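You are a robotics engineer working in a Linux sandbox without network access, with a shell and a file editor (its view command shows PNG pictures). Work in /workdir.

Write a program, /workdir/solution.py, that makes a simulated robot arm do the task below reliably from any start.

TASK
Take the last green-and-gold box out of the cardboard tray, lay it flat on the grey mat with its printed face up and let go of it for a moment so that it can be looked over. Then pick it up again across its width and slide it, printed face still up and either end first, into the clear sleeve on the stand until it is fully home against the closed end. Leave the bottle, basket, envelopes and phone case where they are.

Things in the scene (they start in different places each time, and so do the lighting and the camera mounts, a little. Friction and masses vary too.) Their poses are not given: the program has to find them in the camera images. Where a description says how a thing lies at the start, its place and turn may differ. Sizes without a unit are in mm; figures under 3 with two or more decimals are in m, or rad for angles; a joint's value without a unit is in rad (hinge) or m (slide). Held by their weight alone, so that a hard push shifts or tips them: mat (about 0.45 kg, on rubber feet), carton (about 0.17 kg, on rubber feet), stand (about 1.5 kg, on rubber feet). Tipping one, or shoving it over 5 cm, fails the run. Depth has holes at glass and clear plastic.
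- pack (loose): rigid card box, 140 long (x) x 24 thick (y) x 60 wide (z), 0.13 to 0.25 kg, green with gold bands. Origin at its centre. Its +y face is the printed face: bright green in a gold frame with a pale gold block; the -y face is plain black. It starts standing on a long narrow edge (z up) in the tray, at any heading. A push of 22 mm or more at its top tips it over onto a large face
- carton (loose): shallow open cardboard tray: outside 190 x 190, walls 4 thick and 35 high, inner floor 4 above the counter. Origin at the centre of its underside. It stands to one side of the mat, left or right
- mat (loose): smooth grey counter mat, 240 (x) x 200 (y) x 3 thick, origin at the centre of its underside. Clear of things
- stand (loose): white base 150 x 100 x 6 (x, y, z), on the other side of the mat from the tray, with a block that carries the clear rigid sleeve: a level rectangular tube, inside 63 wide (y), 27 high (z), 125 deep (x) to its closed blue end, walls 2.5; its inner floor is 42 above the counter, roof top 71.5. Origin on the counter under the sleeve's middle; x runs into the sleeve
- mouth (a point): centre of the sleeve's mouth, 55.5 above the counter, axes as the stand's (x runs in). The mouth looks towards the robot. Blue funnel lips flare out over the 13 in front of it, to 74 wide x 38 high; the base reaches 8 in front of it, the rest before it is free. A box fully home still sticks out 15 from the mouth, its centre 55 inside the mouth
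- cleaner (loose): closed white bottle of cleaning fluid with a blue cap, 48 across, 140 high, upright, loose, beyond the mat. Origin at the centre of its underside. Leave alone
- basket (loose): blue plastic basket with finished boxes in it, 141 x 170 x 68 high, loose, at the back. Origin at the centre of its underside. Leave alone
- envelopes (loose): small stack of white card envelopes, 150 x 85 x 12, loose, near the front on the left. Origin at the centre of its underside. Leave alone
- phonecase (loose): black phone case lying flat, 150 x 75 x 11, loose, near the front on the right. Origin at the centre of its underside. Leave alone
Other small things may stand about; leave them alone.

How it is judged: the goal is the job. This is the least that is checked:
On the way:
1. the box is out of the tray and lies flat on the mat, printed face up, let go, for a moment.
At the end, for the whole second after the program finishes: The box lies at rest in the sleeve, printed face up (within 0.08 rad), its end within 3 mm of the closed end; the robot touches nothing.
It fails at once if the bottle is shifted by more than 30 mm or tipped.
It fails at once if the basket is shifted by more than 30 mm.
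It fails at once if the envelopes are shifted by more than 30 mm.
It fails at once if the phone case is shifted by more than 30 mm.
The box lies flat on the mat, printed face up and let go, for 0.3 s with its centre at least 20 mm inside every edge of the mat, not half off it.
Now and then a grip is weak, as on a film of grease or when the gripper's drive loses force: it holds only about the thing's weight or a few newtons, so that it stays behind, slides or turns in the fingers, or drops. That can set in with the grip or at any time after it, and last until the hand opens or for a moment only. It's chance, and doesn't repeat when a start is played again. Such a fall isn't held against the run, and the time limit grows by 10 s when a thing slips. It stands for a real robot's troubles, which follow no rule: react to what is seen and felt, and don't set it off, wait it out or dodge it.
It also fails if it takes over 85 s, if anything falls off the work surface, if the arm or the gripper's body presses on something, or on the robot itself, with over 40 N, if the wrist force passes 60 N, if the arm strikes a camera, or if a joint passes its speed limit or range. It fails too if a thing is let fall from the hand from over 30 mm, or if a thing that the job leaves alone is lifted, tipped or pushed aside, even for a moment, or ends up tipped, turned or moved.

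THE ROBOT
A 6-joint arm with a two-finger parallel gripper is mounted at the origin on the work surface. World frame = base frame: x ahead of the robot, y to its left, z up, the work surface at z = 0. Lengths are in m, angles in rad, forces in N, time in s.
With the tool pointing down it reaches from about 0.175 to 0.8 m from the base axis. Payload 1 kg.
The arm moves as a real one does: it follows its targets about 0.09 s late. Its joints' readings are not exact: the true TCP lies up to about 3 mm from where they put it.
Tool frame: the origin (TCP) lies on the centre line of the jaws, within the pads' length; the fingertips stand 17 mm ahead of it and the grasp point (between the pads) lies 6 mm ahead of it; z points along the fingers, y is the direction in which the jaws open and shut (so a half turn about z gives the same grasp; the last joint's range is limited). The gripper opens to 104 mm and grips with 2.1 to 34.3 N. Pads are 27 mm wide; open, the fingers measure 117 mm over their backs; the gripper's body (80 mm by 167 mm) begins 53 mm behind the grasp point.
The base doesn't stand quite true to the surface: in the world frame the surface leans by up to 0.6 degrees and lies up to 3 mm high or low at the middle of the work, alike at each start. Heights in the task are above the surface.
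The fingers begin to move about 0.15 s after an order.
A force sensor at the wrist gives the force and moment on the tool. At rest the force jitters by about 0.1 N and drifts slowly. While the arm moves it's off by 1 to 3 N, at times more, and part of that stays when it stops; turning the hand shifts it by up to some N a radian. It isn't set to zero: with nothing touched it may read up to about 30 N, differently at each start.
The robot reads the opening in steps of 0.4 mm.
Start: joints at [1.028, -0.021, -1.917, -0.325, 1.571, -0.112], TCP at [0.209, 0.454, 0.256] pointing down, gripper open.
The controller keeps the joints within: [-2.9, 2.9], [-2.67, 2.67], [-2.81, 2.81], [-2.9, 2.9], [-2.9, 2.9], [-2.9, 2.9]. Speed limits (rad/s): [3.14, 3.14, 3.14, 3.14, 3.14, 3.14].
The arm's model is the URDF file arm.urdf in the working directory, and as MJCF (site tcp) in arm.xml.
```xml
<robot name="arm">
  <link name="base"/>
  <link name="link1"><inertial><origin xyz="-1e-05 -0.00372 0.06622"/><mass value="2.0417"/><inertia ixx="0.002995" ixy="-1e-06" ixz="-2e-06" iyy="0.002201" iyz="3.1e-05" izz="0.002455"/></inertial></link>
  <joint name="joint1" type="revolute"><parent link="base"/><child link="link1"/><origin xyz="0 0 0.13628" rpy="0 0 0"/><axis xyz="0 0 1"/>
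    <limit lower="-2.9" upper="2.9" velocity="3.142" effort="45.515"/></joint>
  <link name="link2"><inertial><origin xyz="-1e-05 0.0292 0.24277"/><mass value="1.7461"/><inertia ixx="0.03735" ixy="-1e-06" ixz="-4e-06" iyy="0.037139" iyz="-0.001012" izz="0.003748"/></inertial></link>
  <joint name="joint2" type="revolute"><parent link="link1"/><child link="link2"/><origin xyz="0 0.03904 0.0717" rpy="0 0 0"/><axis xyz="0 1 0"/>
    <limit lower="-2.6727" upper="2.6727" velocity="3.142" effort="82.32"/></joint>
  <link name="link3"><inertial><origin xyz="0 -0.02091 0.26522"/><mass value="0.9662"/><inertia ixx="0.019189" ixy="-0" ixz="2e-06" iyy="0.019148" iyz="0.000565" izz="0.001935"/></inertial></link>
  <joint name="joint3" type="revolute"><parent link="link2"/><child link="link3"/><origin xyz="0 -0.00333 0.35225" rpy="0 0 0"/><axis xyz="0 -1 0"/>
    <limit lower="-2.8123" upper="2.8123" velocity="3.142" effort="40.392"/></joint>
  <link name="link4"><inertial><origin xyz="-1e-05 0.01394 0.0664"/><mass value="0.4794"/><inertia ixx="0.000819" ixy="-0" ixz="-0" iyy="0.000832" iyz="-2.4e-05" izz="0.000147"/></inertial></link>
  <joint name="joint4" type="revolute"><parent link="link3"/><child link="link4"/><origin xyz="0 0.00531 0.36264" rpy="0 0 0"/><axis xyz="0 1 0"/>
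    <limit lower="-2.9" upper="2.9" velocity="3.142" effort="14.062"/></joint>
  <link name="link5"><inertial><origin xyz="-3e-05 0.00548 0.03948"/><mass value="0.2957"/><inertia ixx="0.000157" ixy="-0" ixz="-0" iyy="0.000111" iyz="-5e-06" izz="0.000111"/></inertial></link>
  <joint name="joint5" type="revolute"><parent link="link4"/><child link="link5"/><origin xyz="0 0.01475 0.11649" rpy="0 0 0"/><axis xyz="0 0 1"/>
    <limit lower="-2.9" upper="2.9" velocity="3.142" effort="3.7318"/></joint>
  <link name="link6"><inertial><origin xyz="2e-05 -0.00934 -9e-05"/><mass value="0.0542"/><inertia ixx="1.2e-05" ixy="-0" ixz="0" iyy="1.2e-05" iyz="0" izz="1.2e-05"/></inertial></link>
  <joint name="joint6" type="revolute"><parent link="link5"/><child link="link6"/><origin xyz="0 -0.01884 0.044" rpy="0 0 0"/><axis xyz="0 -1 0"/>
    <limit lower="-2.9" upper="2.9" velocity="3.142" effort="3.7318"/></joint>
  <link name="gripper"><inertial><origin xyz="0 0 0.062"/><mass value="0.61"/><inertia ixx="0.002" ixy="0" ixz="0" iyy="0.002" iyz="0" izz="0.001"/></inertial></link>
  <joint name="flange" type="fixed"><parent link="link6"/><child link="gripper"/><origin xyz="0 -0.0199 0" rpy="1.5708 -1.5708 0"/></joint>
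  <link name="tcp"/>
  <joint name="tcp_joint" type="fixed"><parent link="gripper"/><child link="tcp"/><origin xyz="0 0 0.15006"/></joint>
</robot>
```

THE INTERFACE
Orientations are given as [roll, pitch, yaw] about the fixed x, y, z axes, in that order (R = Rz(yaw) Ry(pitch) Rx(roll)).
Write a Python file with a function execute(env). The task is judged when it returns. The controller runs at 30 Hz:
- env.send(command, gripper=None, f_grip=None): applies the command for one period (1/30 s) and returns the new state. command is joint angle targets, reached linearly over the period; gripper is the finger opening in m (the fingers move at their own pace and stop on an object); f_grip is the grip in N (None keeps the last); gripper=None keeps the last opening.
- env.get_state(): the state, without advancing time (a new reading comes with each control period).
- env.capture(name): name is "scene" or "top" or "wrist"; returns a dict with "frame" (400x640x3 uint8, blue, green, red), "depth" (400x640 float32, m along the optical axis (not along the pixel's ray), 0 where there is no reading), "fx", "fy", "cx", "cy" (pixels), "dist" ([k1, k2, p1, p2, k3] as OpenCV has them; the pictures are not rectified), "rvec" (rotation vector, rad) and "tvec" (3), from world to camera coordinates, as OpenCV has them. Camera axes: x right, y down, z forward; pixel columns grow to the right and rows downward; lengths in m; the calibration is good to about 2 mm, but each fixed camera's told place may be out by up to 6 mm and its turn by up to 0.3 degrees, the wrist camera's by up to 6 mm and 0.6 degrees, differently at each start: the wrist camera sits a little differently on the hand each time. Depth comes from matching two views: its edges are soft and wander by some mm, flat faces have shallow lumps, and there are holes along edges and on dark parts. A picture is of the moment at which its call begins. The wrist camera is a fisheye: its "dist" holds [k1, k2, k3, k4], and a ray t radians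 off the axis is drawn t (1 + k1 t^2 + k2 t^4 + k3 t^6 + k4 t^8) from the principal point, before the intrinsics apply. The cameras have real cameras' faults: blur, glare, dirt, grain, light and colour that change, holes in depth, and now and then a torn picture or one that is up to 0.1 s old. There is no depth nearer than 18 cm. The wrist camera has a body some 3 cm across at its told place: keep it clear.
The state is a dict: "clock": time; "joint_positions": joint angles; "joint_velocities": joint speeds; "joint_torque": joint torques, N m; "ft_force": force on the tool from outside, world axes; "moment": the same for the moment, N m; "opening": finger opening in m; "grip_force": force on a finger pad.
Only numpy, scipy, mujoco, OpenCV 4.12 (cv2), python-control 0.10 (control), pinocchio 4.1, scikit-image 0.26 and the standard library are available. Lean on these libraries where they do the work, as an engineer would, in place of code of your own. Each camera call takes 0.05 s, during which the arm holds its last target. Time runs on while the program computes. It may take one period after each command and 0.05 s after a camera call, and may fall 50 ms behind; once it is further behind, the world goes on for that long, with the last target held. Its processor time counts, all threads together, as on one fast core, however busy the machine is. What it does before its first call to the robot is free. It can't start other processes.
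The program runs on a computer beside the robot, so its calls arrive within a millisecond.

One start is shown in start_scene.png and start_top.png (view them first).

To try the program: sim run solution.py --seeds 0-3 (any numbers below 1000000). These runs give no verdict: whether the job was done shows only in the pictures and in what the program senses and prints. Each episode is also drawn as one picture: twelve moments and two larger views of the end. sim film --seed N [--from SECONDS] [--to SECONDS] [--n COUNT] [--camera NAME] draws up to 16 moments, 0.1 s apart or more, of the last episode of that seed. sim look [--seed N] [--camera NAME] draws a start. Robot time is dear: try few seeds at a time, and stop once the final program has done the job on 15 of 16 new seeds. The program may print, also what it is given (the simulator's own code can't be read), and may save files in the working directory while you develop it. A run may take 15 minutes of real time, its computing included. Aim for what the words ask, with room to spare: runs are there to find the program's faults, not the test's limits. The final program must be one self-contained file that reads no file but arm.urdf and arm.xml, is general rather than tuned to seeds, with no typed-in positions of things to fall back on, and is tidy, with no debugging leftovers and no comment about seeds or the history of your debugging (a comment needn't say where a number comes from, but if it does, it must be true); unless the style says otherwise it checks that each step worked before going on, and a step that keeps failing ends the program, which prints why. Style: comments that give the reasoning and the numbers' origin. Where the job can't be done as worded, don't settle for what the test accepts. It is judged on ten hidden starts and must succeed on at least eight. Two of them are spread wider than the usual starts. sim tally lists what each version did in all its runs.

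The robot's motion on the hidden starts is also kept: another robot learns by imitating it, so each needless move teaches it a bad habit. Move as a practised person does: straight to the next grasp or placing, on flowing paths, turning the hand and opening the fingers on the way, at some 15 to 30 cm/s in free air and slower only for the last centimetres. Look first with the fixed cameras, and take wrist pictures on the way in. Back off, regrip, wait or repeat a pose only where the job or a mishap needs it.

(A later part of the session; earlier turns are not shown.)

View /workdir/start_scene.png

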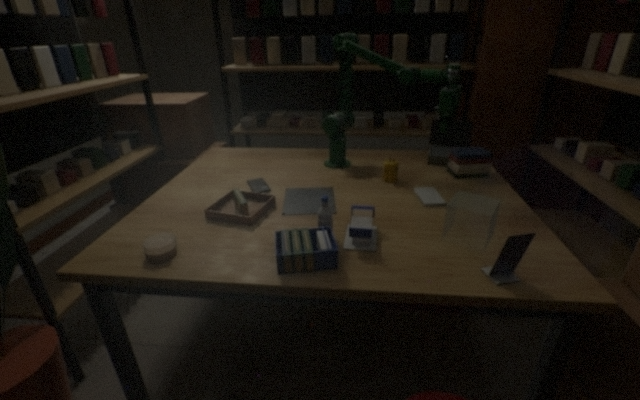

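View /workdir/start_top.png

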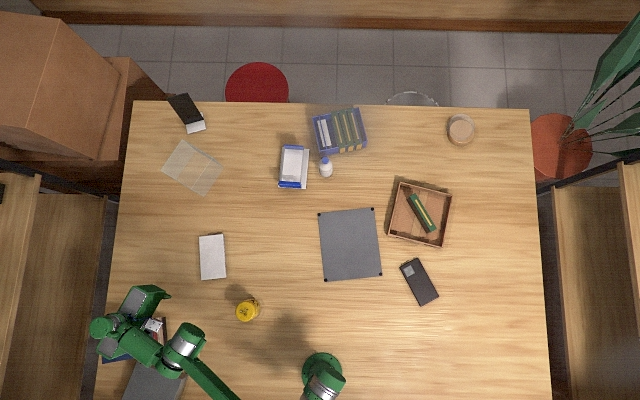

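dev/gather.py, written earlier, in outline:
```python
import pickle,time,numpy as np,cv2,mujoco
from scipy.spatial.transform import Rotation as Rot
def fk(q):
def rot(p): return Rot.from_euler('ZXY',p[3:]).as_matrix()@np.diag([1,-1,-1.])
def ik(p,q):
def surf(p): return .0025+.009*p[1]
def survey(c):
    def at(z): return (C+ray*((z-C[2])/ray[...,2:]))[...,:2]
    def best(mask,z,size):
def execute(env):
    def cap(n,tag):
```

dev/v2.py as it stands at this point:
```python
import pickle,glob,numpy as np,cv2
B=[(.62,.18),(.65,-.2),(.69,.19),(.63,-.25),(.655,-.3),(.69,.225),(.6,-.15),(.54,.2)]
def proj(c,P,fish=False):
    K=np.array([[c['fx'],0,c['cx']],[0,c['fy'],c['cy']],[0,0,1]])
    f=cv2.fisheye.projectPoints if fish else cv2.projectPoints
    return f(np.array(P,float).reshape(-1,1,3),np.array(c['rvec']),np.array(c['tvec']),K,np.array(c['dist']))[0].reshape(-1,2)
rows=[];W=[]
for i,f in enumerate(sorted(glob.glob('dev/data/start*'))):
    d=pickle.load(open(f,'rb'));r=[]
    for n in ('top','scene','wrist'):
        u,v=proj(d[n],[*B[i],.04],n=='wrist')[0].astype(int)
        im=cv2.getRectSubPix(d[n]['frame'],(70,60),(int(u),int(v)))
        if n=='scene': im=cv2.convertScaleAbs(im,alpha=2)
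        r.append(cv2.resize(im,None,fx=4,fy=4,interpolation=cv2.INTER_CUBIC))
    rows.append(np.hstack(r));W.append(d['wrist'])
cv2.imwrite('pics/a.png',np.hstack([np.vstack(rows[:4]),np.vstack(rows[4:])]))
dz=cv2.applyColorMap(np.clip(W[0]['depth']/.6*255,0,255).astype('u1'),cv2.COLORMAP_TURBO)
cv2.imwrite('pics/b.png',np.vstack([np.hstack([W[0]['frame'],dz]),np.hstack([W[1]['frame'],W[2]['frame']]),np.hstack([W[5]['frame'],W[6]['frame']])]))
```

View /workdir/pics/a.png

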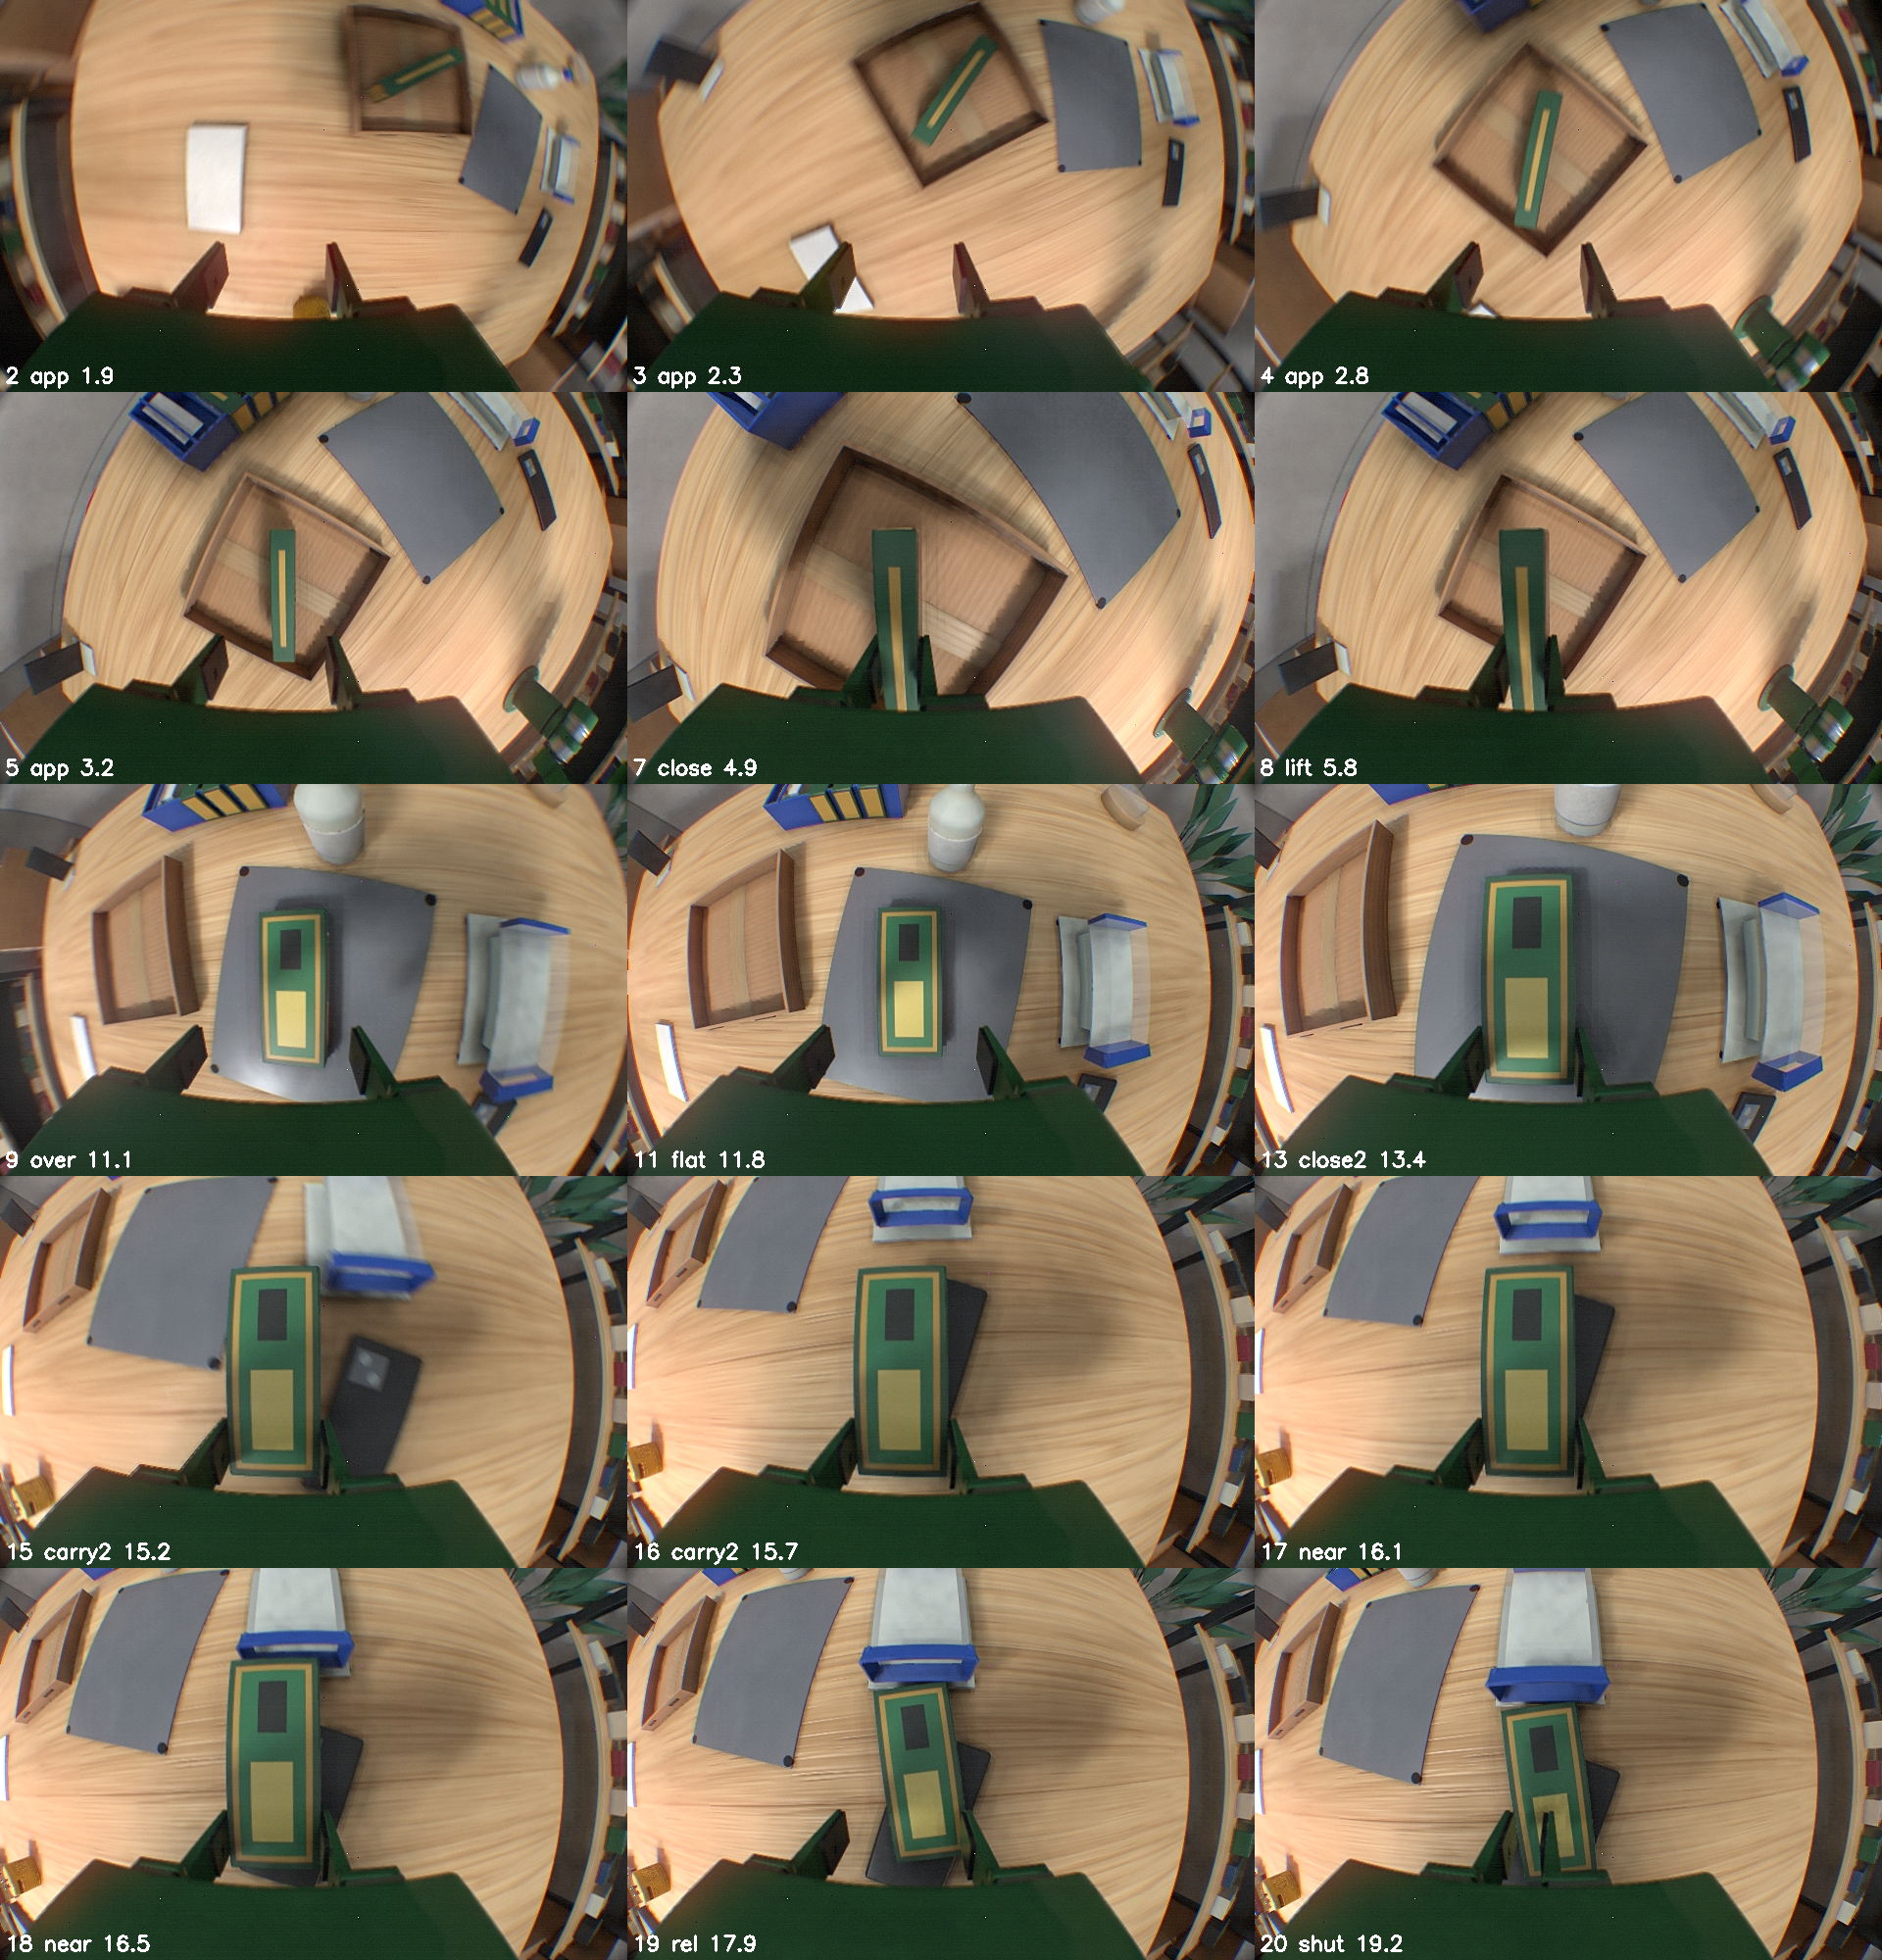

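```bash
cd /workdir; cat > dev/v4.py <<'E'
import pickle,sys,numpy as np,cv2
sys.path.insert(0,'dev');import gather as G
def proj(c,P):
    K=np.array([[c['fx'],0,c['cx']],[0,c['fy'],c['cy']],[0,0,1]])
    return cv2.fisheye.projectPoints(P.reshape(-1,1,3),np.array(c['rvec']),np.array(c['tvec']),K,np.array(c['dist']))[0].reshape(P.shape[:-1]+(2,)).astype('f4')
out=[]
for f in ('6259','5845'):
  L=pickle.load(open(f'dev/data/g_{f}.pkl','rb'));W=[x for x in L['c'] if x[1]=='wrist'];row=[]
  for i,h in ((5,.064),(11,.027),(13,.027),(23 if f=='6259' else 18,.075)):
    c,s=W[i][2:];x,R=G.fk(s['joint_positions']);ex=R[:,1][[1,0]]*[-1,1];ey=np.array([-ex[1],ex[0]])
    a,b=np.meshgrid(np.arange(.18,-.08,-.00025),np.arange(.055,-.055,-.00025),indexing='ij')
    P=np.dstack([x[:2]+a[...,None]*ex+b[...,None]*ey,0*a+h+G.surf(x)])
    im=cv2.remap(c['frame'],proj(c,P),None,cv2.INTER_CUBIC);im=cv2.convertScaleAbs(im,alpha=110/im.mean())
    im[::40,:15]=255;im[:15,::40]=255;row.append(im)
  out.append(np.hstack(row))
cv2.imwrite('pics/a.png',out[0]);cv2.imwrite('pics/b.png',out[1])
E
python dev/v4.py
```

View /workdir/pics/a.png

View /workdir/pics/b.png

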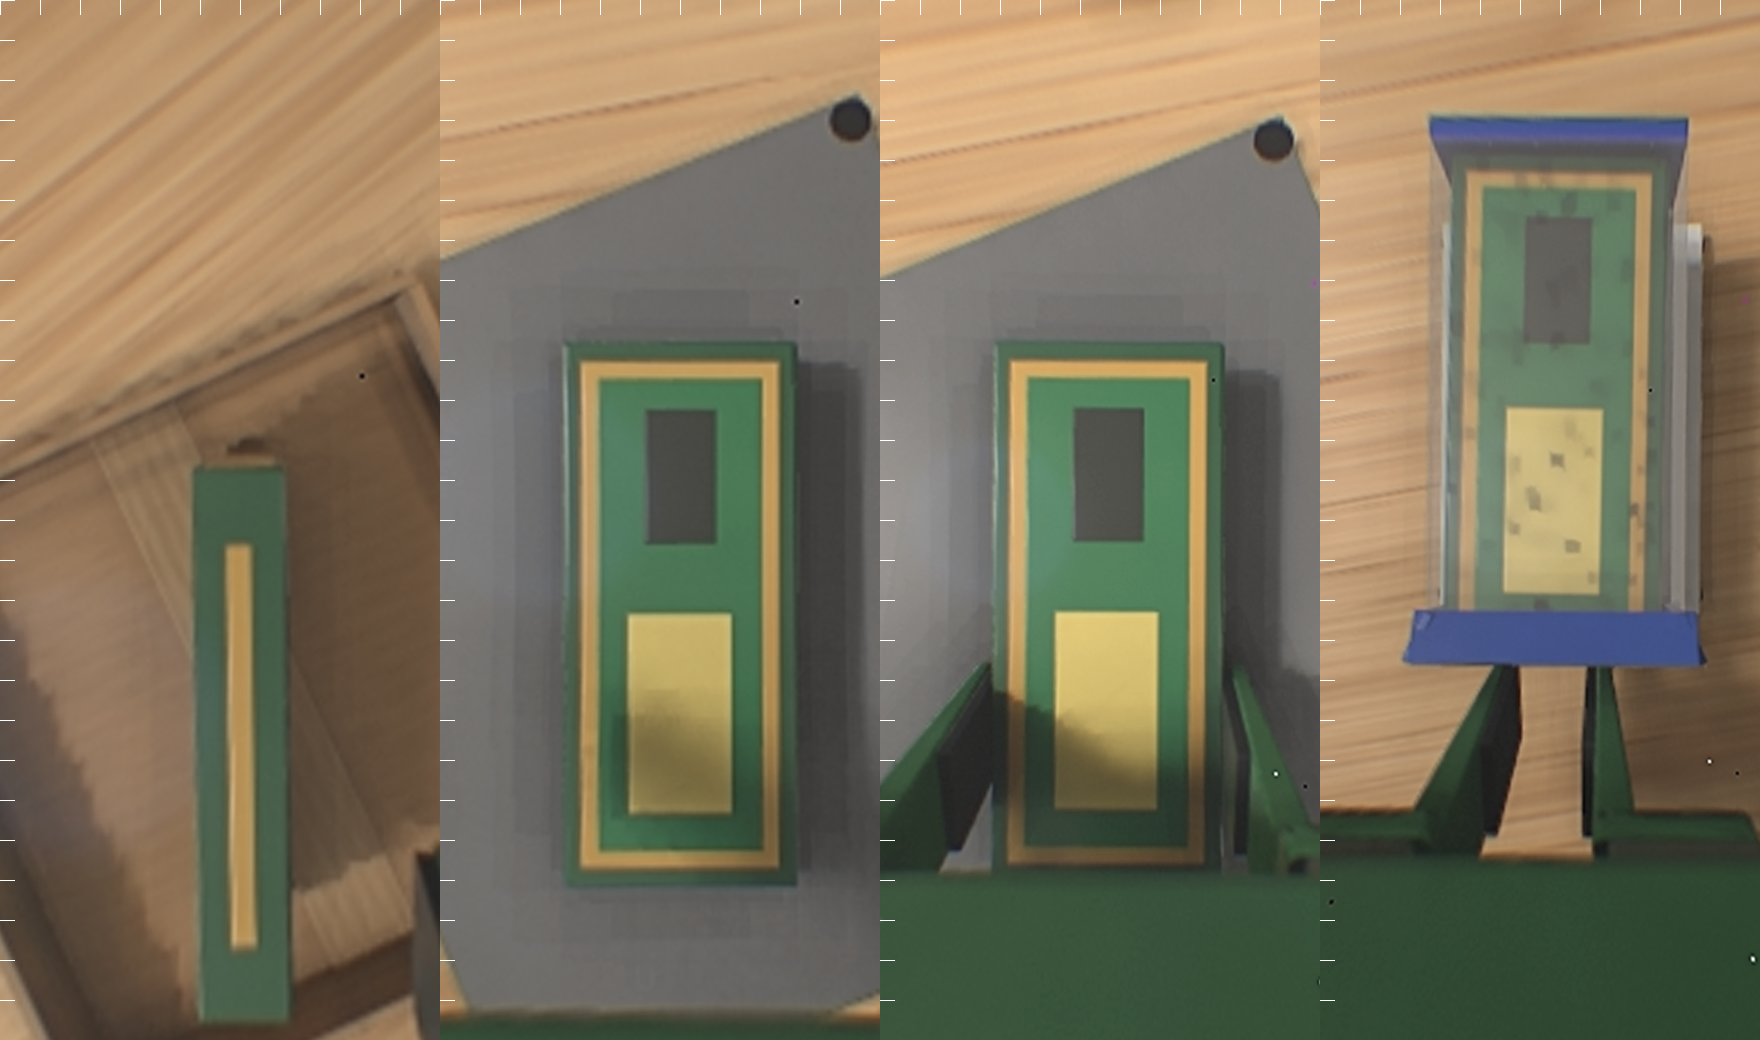

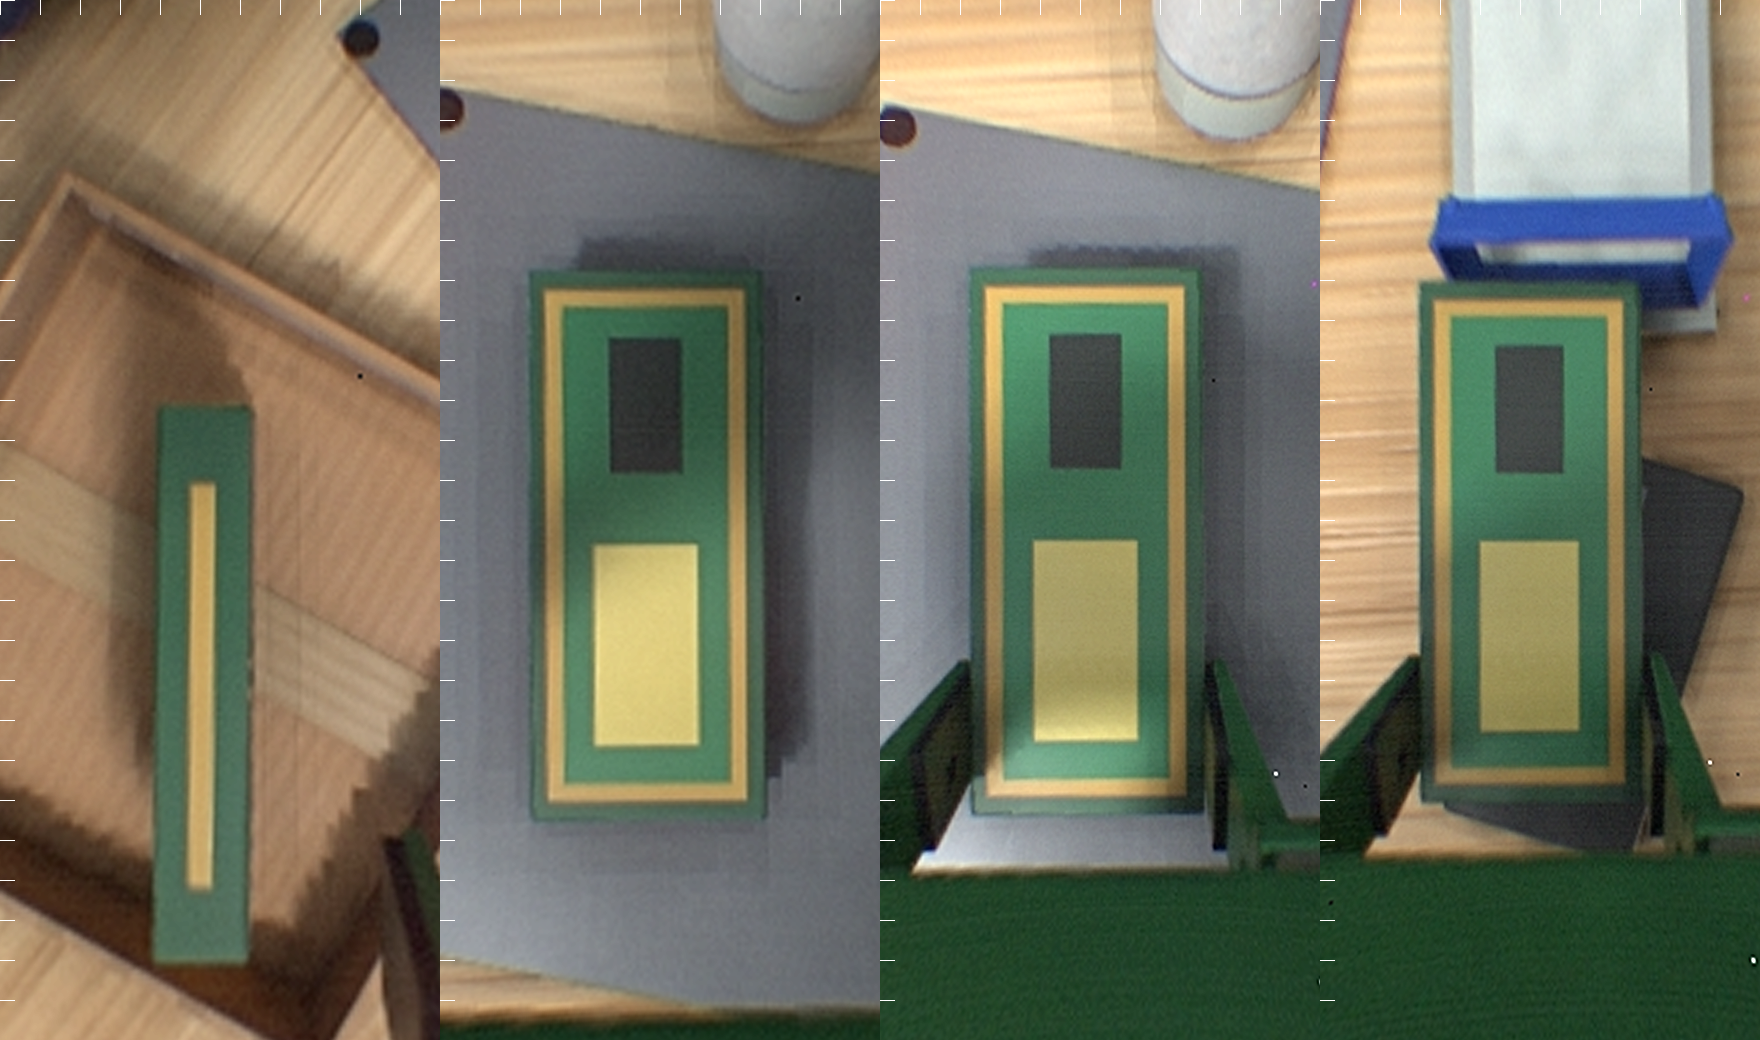

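```bash
cd /workdir; cat > solution.py <<'E'
"""Take the box out of the tray, lay it on the mat printed face up, slide it into the sleeve.

1. The fixed cameras give the layout, a height map of what to avoid and the box's printed side.
2. The box is gripped across its thickness, so one finger would end up under it if the hand
   turned it flat.  Instead it is set on the mat on one edge, leaning past its tipping angle,
   and the opening finger lowers it onto its black face.
3. It is gripped across its width near the rear and fed into the sleeve until its centre is
   inside.  Box and funnel are measured by the same wrist camera, so the mount's error cancels.
4. Only 2 mm of it stay outside the funnel, so the fingertips push it the rest of the way.

Every step is checked.  After a mishap the box is looked for afresh and the job goes on from
however it lies.

A pose is (x, y, z, yaw, roll, pitch), turned as Rz Rx Ry.  The hand's frame has its origin at
the grasp point, z from the fingers to the wrist, y along the jaws and x towards the camera.
Units are m, rad, N and s, except that shapes are drawn in mm.
"""
import itertools
import os
from dataclasses import dataclass

import cv2
import mujoco
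import numpy as np
from scipy.interpolate import BSpline
from scipy.spatial.transform import Rotation

cv2.setNumThreads(1)  # all threads' time is counted, so more of them gain nothing

# Sizes from the task description.
LENGTH, WIDTH, THICK = 0.140, 0.060, 0.024
TRAY_FLOOR, TRAY_WALL = 0.004, 0.035
MAT_HALF, MAT_TOP = np.array([0.120, 0.100]), 0.003
MOUTH_HEIGHT, SLEEVE_DEPTH, SLEEVE_PLAY, LIP = 0.0555, 0.125, 0.003, 0.013
FULL_OPEN, FULL_GRIP = 0.104, 34.0
GRASP_AHEAD_OF_TCP, TIP, PAD_HALF = 0.006, 0.011, 0.0135  # the tips are 11 mm past the grasp point
PERIOD = 1 / 30

# The box tips at atan(24 / 60) = 22 deg.  At 35 deg it is sure to, and the low corner of the
# gripper's body is still 41 mm above the mat.
LEAN = np.radians(35)
# Grasp point below the top of the standing box.  Any deeper, and the lower fingertip would
# reach the mat as it opens.
EDGE_DEPTH = 0.012
# For the sleeve the fingers point 15 deg forward: the camera then sees the funnel early, and in
# the last push only the fingertips come near the lips.
PITCH = np.radians(-15)
FINGER_FRONT = TIP * np.sin(-PITCH) + PAD_HALF * np.cos(PITCH)
# Grasp point below the top of the flat box: the tips' low corners stay 5 mm above the mat.
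FLAT_DEPTH = 0.005
# Gripped 40 mm behind its centre, the box goes 73 mm in (its centre inside, so that it stays
# level when let go) while the fingers are still 8 mm short of the lips.
GRIP_BACK, LIP_GAP = 0.040, 0.008
FEED_DEPTH = LENGTH / 2 + GRIP_BACK - FINGER_FRONT - LIP - LIP_GAP

FREE_SPEED, NEAR_SPEED, ACCELERATION = 0.28, 0.11, 0.7
TOUCH_SPEED = 0.018   # with 0.09 s of lag and some 5 N/mm, a touch at this speed stays under 10 N
TURN_RADIUS = 0.16    # a radian counts as this much path, which keeps turns under 1.8 rad/s
JOINT_STEP = 2.5 * PERIOD  # 80 % of the joints' speed limit
ROOM = 0.032          # wanted clearance: the top camera's map may be 13 mm out
MAX_MISHAPS = 5
LAST_START = 70.0     # no new attempt after this time: it could not end within the 85 s


class Mishap(Exception):
    """A step did not work; the box has to be found again."""


class GiveUp(Exception):
    """The job cannot go on."""


# ------------------------------------------------------------------------------------- geometry

def frame(pose):
    """The 4x4 frame of a pose, or of each of an array of poses."""
    pose = np.asarray(pose, float)
    result = np.zeros(pose.shape[:-1] + (4, 4))
    result[..., :3, :3] = Rotation.from_euler("ZXY", pose[..., 3:]).as_matrix()
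    result[..., :3, 3] = pose[..., :3]
    result[..., 3, 3] = 1
    return result


def shift(x=0.0, y=0.0, z=0.0, yaw=0.0, roll=0.0, pitch=0.0):
    return frame([x, y, z, yaw, roll, pitch])


def pose_of(matrix):
    return np.r_[matrix[:3, 3], Rotation.from_matrix(matrix[:3, :3]).as_euler("ZXY")]


def hand_pose(matrix):
    """A pose whose yaw is within half a turn of the arm's own bearing, as the last joint's is."""
    pose = pose_of(matrix)
    bearing = np.arctan2(pose[1], pose[0])
    pose[3] = bearing + wrap(pose[3] - bearing)
    return pose


def wrap(angle):
    return (angle + np.pi) % (2 * np.pi) - np.pi


def heading(matrix):
    return np.arctan2(matrix[1, 0], matrix[0, 0])


def apply(matrix, points):
    return points @ matrix[:3, :3].T + matrix[:3, 3]


def relative(base, matrix):
    return np.linalg.solve(base, matrix)


def moved(pose, offset):
    return pose + np.r_[offset, 0, 0, 0]


def raised(pose, height):
    return moved(pose, [0, 0, height])


def block(low, high, spacing=0.021):
    """Points that fill a cuboid."""
    axes = [np.linspace(a, b, int(np.ceil((b - a) / spacing)) + 1) for a, b in zip(low, high)]
    return np.array(list(itertools.product(*axes)))


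def curve(points, count):
    """A quadratic B-spline: it rounds the corners and keeps to the first and last legs' ends."""
    points = np.asarray(points, float)
    degree = min(2, len(points) - 1)
    knots = np.r_[[0] * degree, np.linspace(0, 1, len(points) - degree + 1), [1] * degree]
    return BSpline(knots, points, degree)(np.linspace(0, 1, count))


def path_steps(poses):
    """The steps between poses, with turns counted as distance."""
    return np.diff(poses, axis=0) * np.repeat([1, TURN_RADIUS], 3)


# --------------------------------------------------------------------------------------- vision

def rect(x0, x1, half_y, z=0.0):
    return np.array([[x0, -half_y, z], [x1, -half_y, z], [x1, half_y, z], [x0, half_y, z]]) / 1000


def tube(x0, y0, z0, x1, y1, z1):
    """The four walls between two cross-sections, given by place, half width and half height."""
    signs = [(1, 1), (-1, 1), (-1, -1), (1, -1), (1, 1)]
    return [np.array([[x0, a * y0, b * z0], [x0, c * y0, d * z0],
                      [x1, c * y1, d * z1], [x1, a * y1, b * z1]]) / 1000
            for (a, b), (c, d) in zip(signs, signs[1:])]


def tone(bgr):
    """Red-green, yellow-blue and (weakly) brightness.  In logarithms a change of light is an
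    offset, which correlation ignores; the added 10 keeps grain in dark parts from counting."""
    mix = np.float32([[0, -1.5, 1.5], [-1, 0.5, 0.5], [0.2, 0.2, 0.2]])
    return np.log(np.float32(bgr) + 10) @ mix.T


def blueness(bgr):
    log = np.log(np.float32(bgr) + 10)
    return np.clip((log[..., 0] - np.maximum(log[..., 1], log[..., 2]) - 0.1) / 0.3, 0, 1)


def warmth(bgr):
    """High on the wooden counter, near zero on grey things."""
    log = np.log(np.float32(bgr) + 10)
    return log[..., 2] - log[..., 0]


@dataclass
class Pattern:
    """Flat-coloured polygons in a thing's frame, to be matched in that frame's xy plane."""
    polygons: list        # (corners, value), back to front
    window: tuple         # x from, x to and half width of the part that is compared, in mm
    background: object
    feature: object = None  # turns picture colours into the values that the polygons have

    def paint(self, eye, pixel):
        """The pattern as it appears in the plane from `eye`, and its first pixel's place."""
        x0, x1, half_y = np.array(self.window) / 1000
        size = np.round([(x1 - x0) / pixel, 2 * half_y / pixel]).astype(int)
        corner = np.array([(x0 + x1) / 2, 0]) - (size - 1) * pixel / 2
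        fine = 4  # drawn larger and averaged down, for soft edges
        canvas = np.full((size[1] * fine, size[0] * fine, np.size(self.background)),
                         self.background, np.float32)
        for corners, value in self.polygons:
            on_plane = eye[:2] + (corners[:, :2] - eye[:2]) * eye[2] / (eye[2] - corners[:, 2:])
            pixels = ((on_plane - corner) / pixel + 0.5) * fine - 0.5
            cv2.fillConvexPoly(canvas, np.round(pixels * 16).astype(np.int32),
                               np.ravel(value).astype(float).tolist(), shift=4)
        return cv2.resize(canvas, tuple(size), interpolation=cv2.INTER_AREA), corner


# The print's colours and sizes were read from rectified wrist pictures.
DARK_GREEN, GREEN, GOLD, PALE_GOLD, INK, BLACK, CARDBOARD = tone(
    [(70, 100, 60), (85, 135, 65), (85, 165, 210), (115, 205, 220), (55, 55, 55), (30, 30, 30),
     (85, 120, 155)])
PRINT = [(rect(-70, 70, 30), DARK_GREEN), (rect(-65.5, 65.5, 25.6), GOLD),
         (rect(-61, 61, 21), GREEN), (rect(18, 52.5, 9), INK), (rect(-51.5, 0, 13.4), PALE_GOLD)]
PLAIN = [(rect(-70, 70, 30), BLACK)]
STRIPE = [(rect(-70, 70, 12), DARK_GREEN), (rect(-51, 51, 3.2), GOLD)]
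PRINTED_FACE = Pattern(PRINT, (-70, 70, 30), DARK_GREEN, tone)
BLACK_FACE = Pattern(PLAIN, (-78, 78, 38), GREEN, tone)
EDGE_FACE = Pattern(STRIPE, (-68, 68, 11), DARK_GREEN, tone)

# The stand is matched in the plane of the funnel's upper lip, with the origin above the mouth.
LIP_PLANE = 0.0185
FUNNEL = [wall - [0, 0, LIP_PLANE] for wall in tube(0.5, 35.5, 16, -13.5, 39, 21)]
SLEEVE = [wall - [0, 0, LIP_PLANE] for wall in tube(0, 34, 16, 125, 34, 16)]
END_WALL = [wall - [0, 0, LIP_PLANE] for wall in tube(125, 34, 16, 128, 34, 16)]
MOUTH = Pattern([(wall, 1) for wall in FUNNEL], (-20, 10, 50), 0, blueness)
# Values: (hole in the depth, blue).
STAND = Pattern([(wall, (1, 0)) for wall in SLEEVE] + [(wall, (0, 1)) for wall in FUNNEL + END_WALL],
                (-32, 146, 56), (0, 0))
MAT = Pattern([(rect(-120, 120, 100), 0)], (-140, 140, 120), 1, warmth)
# Shapes in the height picture, where depth smears the tray's walls to about 12 mm.
LONE_BAR = Pattern([(rect(-70, 70, 12), 1)], (-90, 90, 48), 0)
TRAY_RIM = Pattern([(rect(-99, 99, 99), 1), (rect(-87, 87, 87), 0)], (-112, 112, 112), 0)


class View:
    """One picture with its calibration."""

    def __init__(self, env, name):
        shot = env.capture(name)
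        self.fisheye = name == "wrist"
        self.colour, self.depth = shot["frame"], shot["depth"]
        self.focal = np.array([shot["fx"], shot["fy"]])
        self.centre = np.array([shot["cx"], shot["cy"]])
        self.distortion = np.ravel(shot["dist"]).astype(float)
        self.rotation = cv2.Rodrigues(np.asarray(shot["rvec"], float))[0]
        self.eye = -self.rotation.T @ np.ravel(shot["tvec"])

    def project(self, points):
        """OpenCV's lens models, written out: its own calls also work out Jacobians, and for
        whole patches that takes longer than a control period."""
        x, y, z = np.moveaxis((points - self.eye) @ self.rotation.T, -1, 0)
        if self.fisheye:
            radius = np.hypot(x, y) + 1e-9
            angle = np.arctan2(radius, z)
            scale = angle * np.polyval(np.r_[self.distortion[::-1], 1], angle ** 2) / radius
            x, y = x * scale, y * scale
        else:
            k1, k2, p1, p2, k3 = self.distortion
            x, y = x / z, y / z
            r2 = x * x + y * y
            scale = np.polyval([k3, k2, k1, 1], r2)
            x, y = (x * scale + 2 * p1 * x * y + p2 * (r2 + 2 * x * x),
                    y * scale + 2 * p2 * x * y + p1 * (r2 + 2 * y * y))
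        return np.stack([x, y], -1) * self.focal + self.centre

    def rays(self, step):
        """World direction, per unit of depth, of every `step`-th pixel."""
        rows, columns = np.mgrid[:self.depth.shape[0]:step, :self.depth.shape[1]:step]
        pixels = np.stack([columns, rows], -1).reshape(-1, 1, 2).astype(float)
        lens = np.r_[np.c_[np.diag(self.focal), self.centre], [[0, 0, 1]]]
        undistort = cv2.fisheye.undistortPoints if self.fisheye else cv2.undistortPoints
        flat = undistort(pixels, lens, self.distortion).reshape(rows.shape + (2,))
        return np.dstack([flat, np.ones(rows.shape)]) @ self.rotation

    def cloud(self, step):
        """World points of every `step`-th pixel; NaN where there is no depth."""
        depth = self.depth[::step, ::step]
        return self.eye + self.rays(step) * np.where(depth > 0, depth, np.nan)[..., None]

    def match(self, pattern, guess, reach, turns, pixel, image=None):
        """Find a pattern in the xy plane of `guess`, within `reach` of its origin and turned
        by one of the evenly spaced `turns` (degrees).  Returns its frame and its correlation."""
        template, corner = pattern.paint(apply(np.linalg.inv(guess), self.eye), pixel)
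        margin = np.round(np.broadcast_to(reach, 2) / pixel).astype(int)
        size = np.array(template.shape[1::-1]) + 2 * margin
        corner = corner - margin * pixel

        # Rectify the plane once, large enough for every turn of the searched window.
        turns = np.radians(turns)
        spins = [np.array([[np.cos(t), -np.sin(t)], [np.sin(t), np.cos(t)]]) for t in turns]
        window = corner + np.array([[0, 0], [1, 0], [0, 1], [1, 1]]) * size * pixel
        outline = np.vstack([window @ spin.T for spin in spins])
        low, high = outline.min(0), outline.max(0)
        x, y = np.meshgrid(np.arange(low[0], high[0], pixel), np.arange(low[1], high[1], pixel))
        pixels = self.project(apply(guess, np.dstack([x, y, 0 * x]))).astype(np.float32)
        plane = cv2.remap(self.colour if image is None else image, pixels, None, cv2.INTER_LINEAR,
                          borderMode=cv2.BORDER_REPLICATE)
        if pattern.feature:
            plane = pattern.feature(plane)

        def correlate(turn):
            spin = np.array([[np.cos(turn), -np.sin(turn)], [np.sin(turn), np.cos(turn)]])
            patch = cv2.warpAffine(plane, np.c_[spin, (spin @ corner - low) / pixel], tuple(size),
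                                   flags=cv2.INTER_LINEAR | cv2.WARP_INVERSE_MAP)
            scores = cv2.matchTemplate(patch, template, cv2.TM_CCOEFF_NORMED)
            row, column = np.unravel_index(scores.argmax(), scores.shape)
            (dx, gain_x), (dy, gain_y) = summit(scores[row], column), summit(scores[:, column], row)
            place = (np.array([column + dx, row + dy]) - margin) * pixel
            return scores[row, column] + gain_x + gain_y, place

        results = [correlate(turn) for turn in turns]
        scores = np.array([score for score, _ in results])
        best = scores.argmax()
        turn = np.interp(best + summit(scores, best)[0], np.arange(len(turns)), turns)
        score, place = results[best] if turn == turns[best] else correlate(turn)
        return guess @ shift(yaw=turn) @ shift(*place), float(score)


def summit(values, index):
    """Offset and gain in height of the parabola through a maximum and its two neighbours."""
    if not 0 < index < len(values) - 1:
        return 0.0, 0.0
    before, middle, after = values[index - 1:index + 2]
    offset = (after - before) / max(2 * (2 * middle - before - after), 1e-9)
    return offset, (after - before) * offset / 4


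def spread(limit, step):
    return np.arange(-limit, limit + step / 2, step)


@dataclass
class Box:
    """Where the box is: the frame of its upper face (x along its length), and which face it is."""
    top: np.ndarray
    face: Pattern
    printed_side: float = 0.0  # when on edge: evidence that the print faces the frame's +y

    def turned(self):
        """The same box, described from its other end."""
        return Box(self.top @ shift(yaw=np.pi), self.face, -self.printed_side)


def match_face(view, box, reach, turns, pixel):
    """Refine the frame of the box's upper face; the print may point either way."""
    pattern = box.face
    patterns = [pattern]
    if pattern is PRINTED_FACE:
        patterns.append(Pattern([(c * [-1, 1, 1], v) for c, v in PRINT], pattern.window,
                                pattern.background, tone))
    return max((view.match(p, box.top, reach, turns, pixel) for p in patterns), key=lambda m: m[1])


def side_exposure(eye, top):
    """How much of a standing box's large face shows from `eye`: the cosine to its normal."""
    sight = apply(np.linalg.inv(top), eye) - [0, 0, -WIDTH / 2]
    return sight[1] / np.linalg.norm(sight)


def printed_side_evidence(view, top):
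    """Positive if the standing box's print faces +y.  The box is drawn as this camera would see
    it, with a printed and with a black near side, and the two correlations are compared."""
    exposure = side_exposure(view.eye, top)
    side = np.sign(exposure)
    centre = top @ shift(z=-WIDTH / 2)
    sight = view.eye - centre[:3, 3]
    facing = centre.copy()
    facing[:3, 2] = sight / np.linalg.norm(sight)
    across = np.cross(facing[:3, 2], top[:3, 0])
    facing[:3, 1] = across / np.linalg.norm(across)
    facing[:3, 0] = np.cross(facing[:3, 1], facing[:3, 2])

    def score(side_print, turn):
        side_frame = centre @ shift(y=side * THICK / 2, roll=-side * np.pi / 2) @ shift(yaw=turn)
        polygons = [(apply(relative(facing, where), corners), value)
                    for where, shapes in ((side_frame, side_print), (top, STRIPE))
                    for corners, value in shapes]
        extent = 1000 * np.abs(np.vstack([corners for corners, _ in polygons])).max(0) + 3
        pattern = Pattern(polygons, (-extent[0], extent[0], extent[1]), CARDBOARD, tone)
        return view.match(pattern, facing, 0.02, [0], 0.002)[1]

    printed, black = max(score(PRINT, 0), score(PRINT, np.pi)), score(PLAIN, 0)
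    # A poor best fit means the box is hidden or badly lit; an edge-on face tells little.
    trust = np.clip((max(printed, black) - 0.35) / 0.3, 0, 1) * min(1, abs(exposure) / 0.35)
    return side * (printed - black) * trust


# ---------------------------------------------------------------------------------------- scene

def hand_points(opening):
    """The hand's outline in its own frame: fingers, body, camera and wrist."""
    finger = block([-PAD_HALF, opening / 2, -TIP], [PAD_HALF, opening / 2 + 0.0065, 0.053])
    return np.vstack([finger, finger * [1, -1, 1],
                      block([-0.04, -0.0835, 0.053], [0.04, 0.0835, 0.053]),
                      block([-0.04, -0.0835, 0.08], [0.04, 0.0835, 0.15], 0.04),
                      block([0.06, -0.035, 0.115], [0.097, 0.005, 0.155], 0.04),
                      block([-0.035, -0.035, 0.17], [0.035, 0.035, 0.21], 0.07)])


def box_points(top_in_hand, face):
    half_y, depth = (THICK / 2, WIDTH) if face is EDGE_FACE else (WIDTH / 2, THICK)
    return apply(top_in_hand, block([-LENGTH / 2, -half_y, -depth], [LENGTH / 2, half_y, 0], 0.024))


class Scene:
    """The counter and the things on it, as surveyed by the fixed cameras."""
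    CELL = 0.004
    LOW, HIGH = np.array([0.05, -0.70]), np.array([1.0, 0.70])  # mapped area: the arm's reach
    RINGS = np.array([0.008, 0.016, 0.024, 0.032])

    def __init__(self, top, side):
        self.fit_surface([top, side])
        cloud = top.cloud(1)
        height = np.nan_to_num(cloud[..., 2] - self.surface(cloud)).astype(np.float32)
        height = cv2.medianBlur(height, 3)
        holes = cv2.morphologyEx(np.uint8(top.depth == 0), cv2.MORPH_OPEN, np.ones((3, 3)))

        def search(name, pattern, level, turns, image=None):
            """Coarse search of all that the arm can reach."""
            found = [top.match(pattern, self.level([0.55, y], level, 0), (0.3, 0.3), turns, 0.008,
                               image) for y in (-0.2, 0.2)]
            place, score = max(found, key=lambda m: m[1])
            if score < 0.4:
                raise GiveUp(f"the top camera does not show the {name}")
            return self.level(place[:2, 3], level, heading(place))

        guess = search("mat", MAT, MAT_TOP, spread(90, 10))
        self.mat = top.match(MAT, guess, 0.02, spread(8, 4), 0.004)[0]

        clear_and_blue = np.dstack([np.float32(holes), blueness(top.colour)])
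        guess = search("sleeve", STAND, MOUTH_HEIGHT + LIP_PLANE, spread(50, 10), clear_and_blue)
        self.lip = top.match(STAND, guess, 0.014, spread(8, 2), 0.002, clear_and_blue)[0]

        # The boxes in the basket look the same, but only this one has a gap all round it.
        tall = np.clip((height - 0.025) / 0.025, 0, 1)
        guess = search("box", LONE_BAR, TRAY_FLOOR + WIDTH, spread(90, 10), tall)
        self.box = Box(top.match(EDGE_FACE, guess, 0.016, spread(12, 3), 0.002)[0], EDGE_FACE)

        box_place = self.box.top[:2, 3]
        near_box = self.inside(self.box.top, cloud, 0.085, 0.03)
        rim = np.where(near_box, 0, np.clip(height, 0, 0.02)).astype(np.float32)
        self.tray = top.match(TRAY_RIM, self.level(box_place, TRAY_WALL, 0), 0.06, spread(48, 4),
                              0.004, rim)[0]
        self.map_obstacles(top, cloud, height, holes)

    def fit_surface(self, views):
        """The counter's plane: the mean of the cameras' fits, kept within the stated 3 mm."""
        fits = []
        for view in views:
            points = view.cloud(5).reshape(-1, 3)
            points = points[(np.abs(points - [0.5, 0, 0]) < [0.35, 0.55, 0.03]).all(1)]
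            terms = np.c_[points[:, 0] - 0.5, points[:, 1], np.ones(len(points))]
            keep = np.ones(len(points), bool)
            for band in (0.01, 0.006, 0.005, 0.005):  # twice the depth's scatter, in the end
                fit = np.linalg.lstsq(terms[keep], points[keep, 2], rcond=None)[0]
                keep = np.abs(points[:, 2] - terms @ fit) < band
            fits.append(fit)
        self.plane = np.clip(np.mean(fits, 0), [-0.0105, -0.0105, -0.003], [0.0105, 0.0105, 0.003])
        self.top_camera_plane = fits[0]

    def surface(self, place, plane=None):
        a, b, c = self.plane if plane is None else plane
        place = np.asarray(place)
        return a * (place[..., 0] - 0.5) + b * place[..., 1] + c

    def level(self, place, height, yaw):
        """A level frame at a height above the counter."""
        return shift(place[0], place[1], self.surface(place) + height, yaw)

    @staticmethod
    def inside(where, points, half_x, half_y):
        local = apply(np.linalg.inv(where), points)
        return (np.abs(local[..., 0]) < half_x) & (np.abs(local[..., 1]) < half_y)

    def cells(self, points):
        index = ((points[..., :2] - self.LOW) / self.CELL).astype(int)
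        return tuple(np.clip(index[..., k], 0, self.shape[k] - 1) for k in (0, 1))

    def map_obstacles(self, top, cloud, height, holes):
        """A map of heights, widened by each of RINGS so that clearances are a look-up."""
        self.shape = tuple(np.round((self.HIGH - self.LOW) / self.CELL).astype(int))
        heights = np.zeros(self.shape, np.float32)
        # Heights are taken from this camera's own plane, which removes its calibration error.
        # Things higher than 0.19 m are the arm itself.
        height = height + np.nan_to_num(self.surface(cloud) - self.surface(cloud, self.top_camera_plane))
        solid = (cv2.blur(height, (5, 5)) > 0.007) & (height < 0.19) & (top.depth > 0)
        np.maximum.at(heights, self.cells(cloud[solid]), np.maximum(height[solid], 0.012))
        # The bottle's far side is hidden: widen its cap to the whole 48 x 140 mm.
        heights = np.maximum(heights, 0.14 * self.widen(np.float32(heights > 0.115), 0.012))

        def draw(where, corners, value):
            rows, columns = self.cells(apply(where, corners))
            cv2.fillConvexPoly(heights, np.c_[columns, rows].astype(np.int32), value)

        # Holes in the depth are dark things lying flat, or clear things of unknown height.
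        rows, columns = np.nonzero(holes[::2, ::2])
        rays = top.rays(2)[rows, columns]
        clear = top.colour[2 * rows, 2 * columns].mean(1) > 0.6 * np.median(top.colour)
        on_lip_plane = top.eye + rays * (self.lip[2, 3] - top.eye[2]) / rays[:, 2:]
        known = (self.inside(self.lip @ shift(x=0.06), on_lip_plane, 0.095, 0.06)
                 | self.inside(self.tray, on_lip_plane, 0.11, 0.11))
        for level, chosen in ((0.012, ~known), (0.06, clear & ~known), (0.12, clear & ~known)):
            points = top.eye + rays[chosen] * (level - top.eye[2]) / rays[chosen, 2:]
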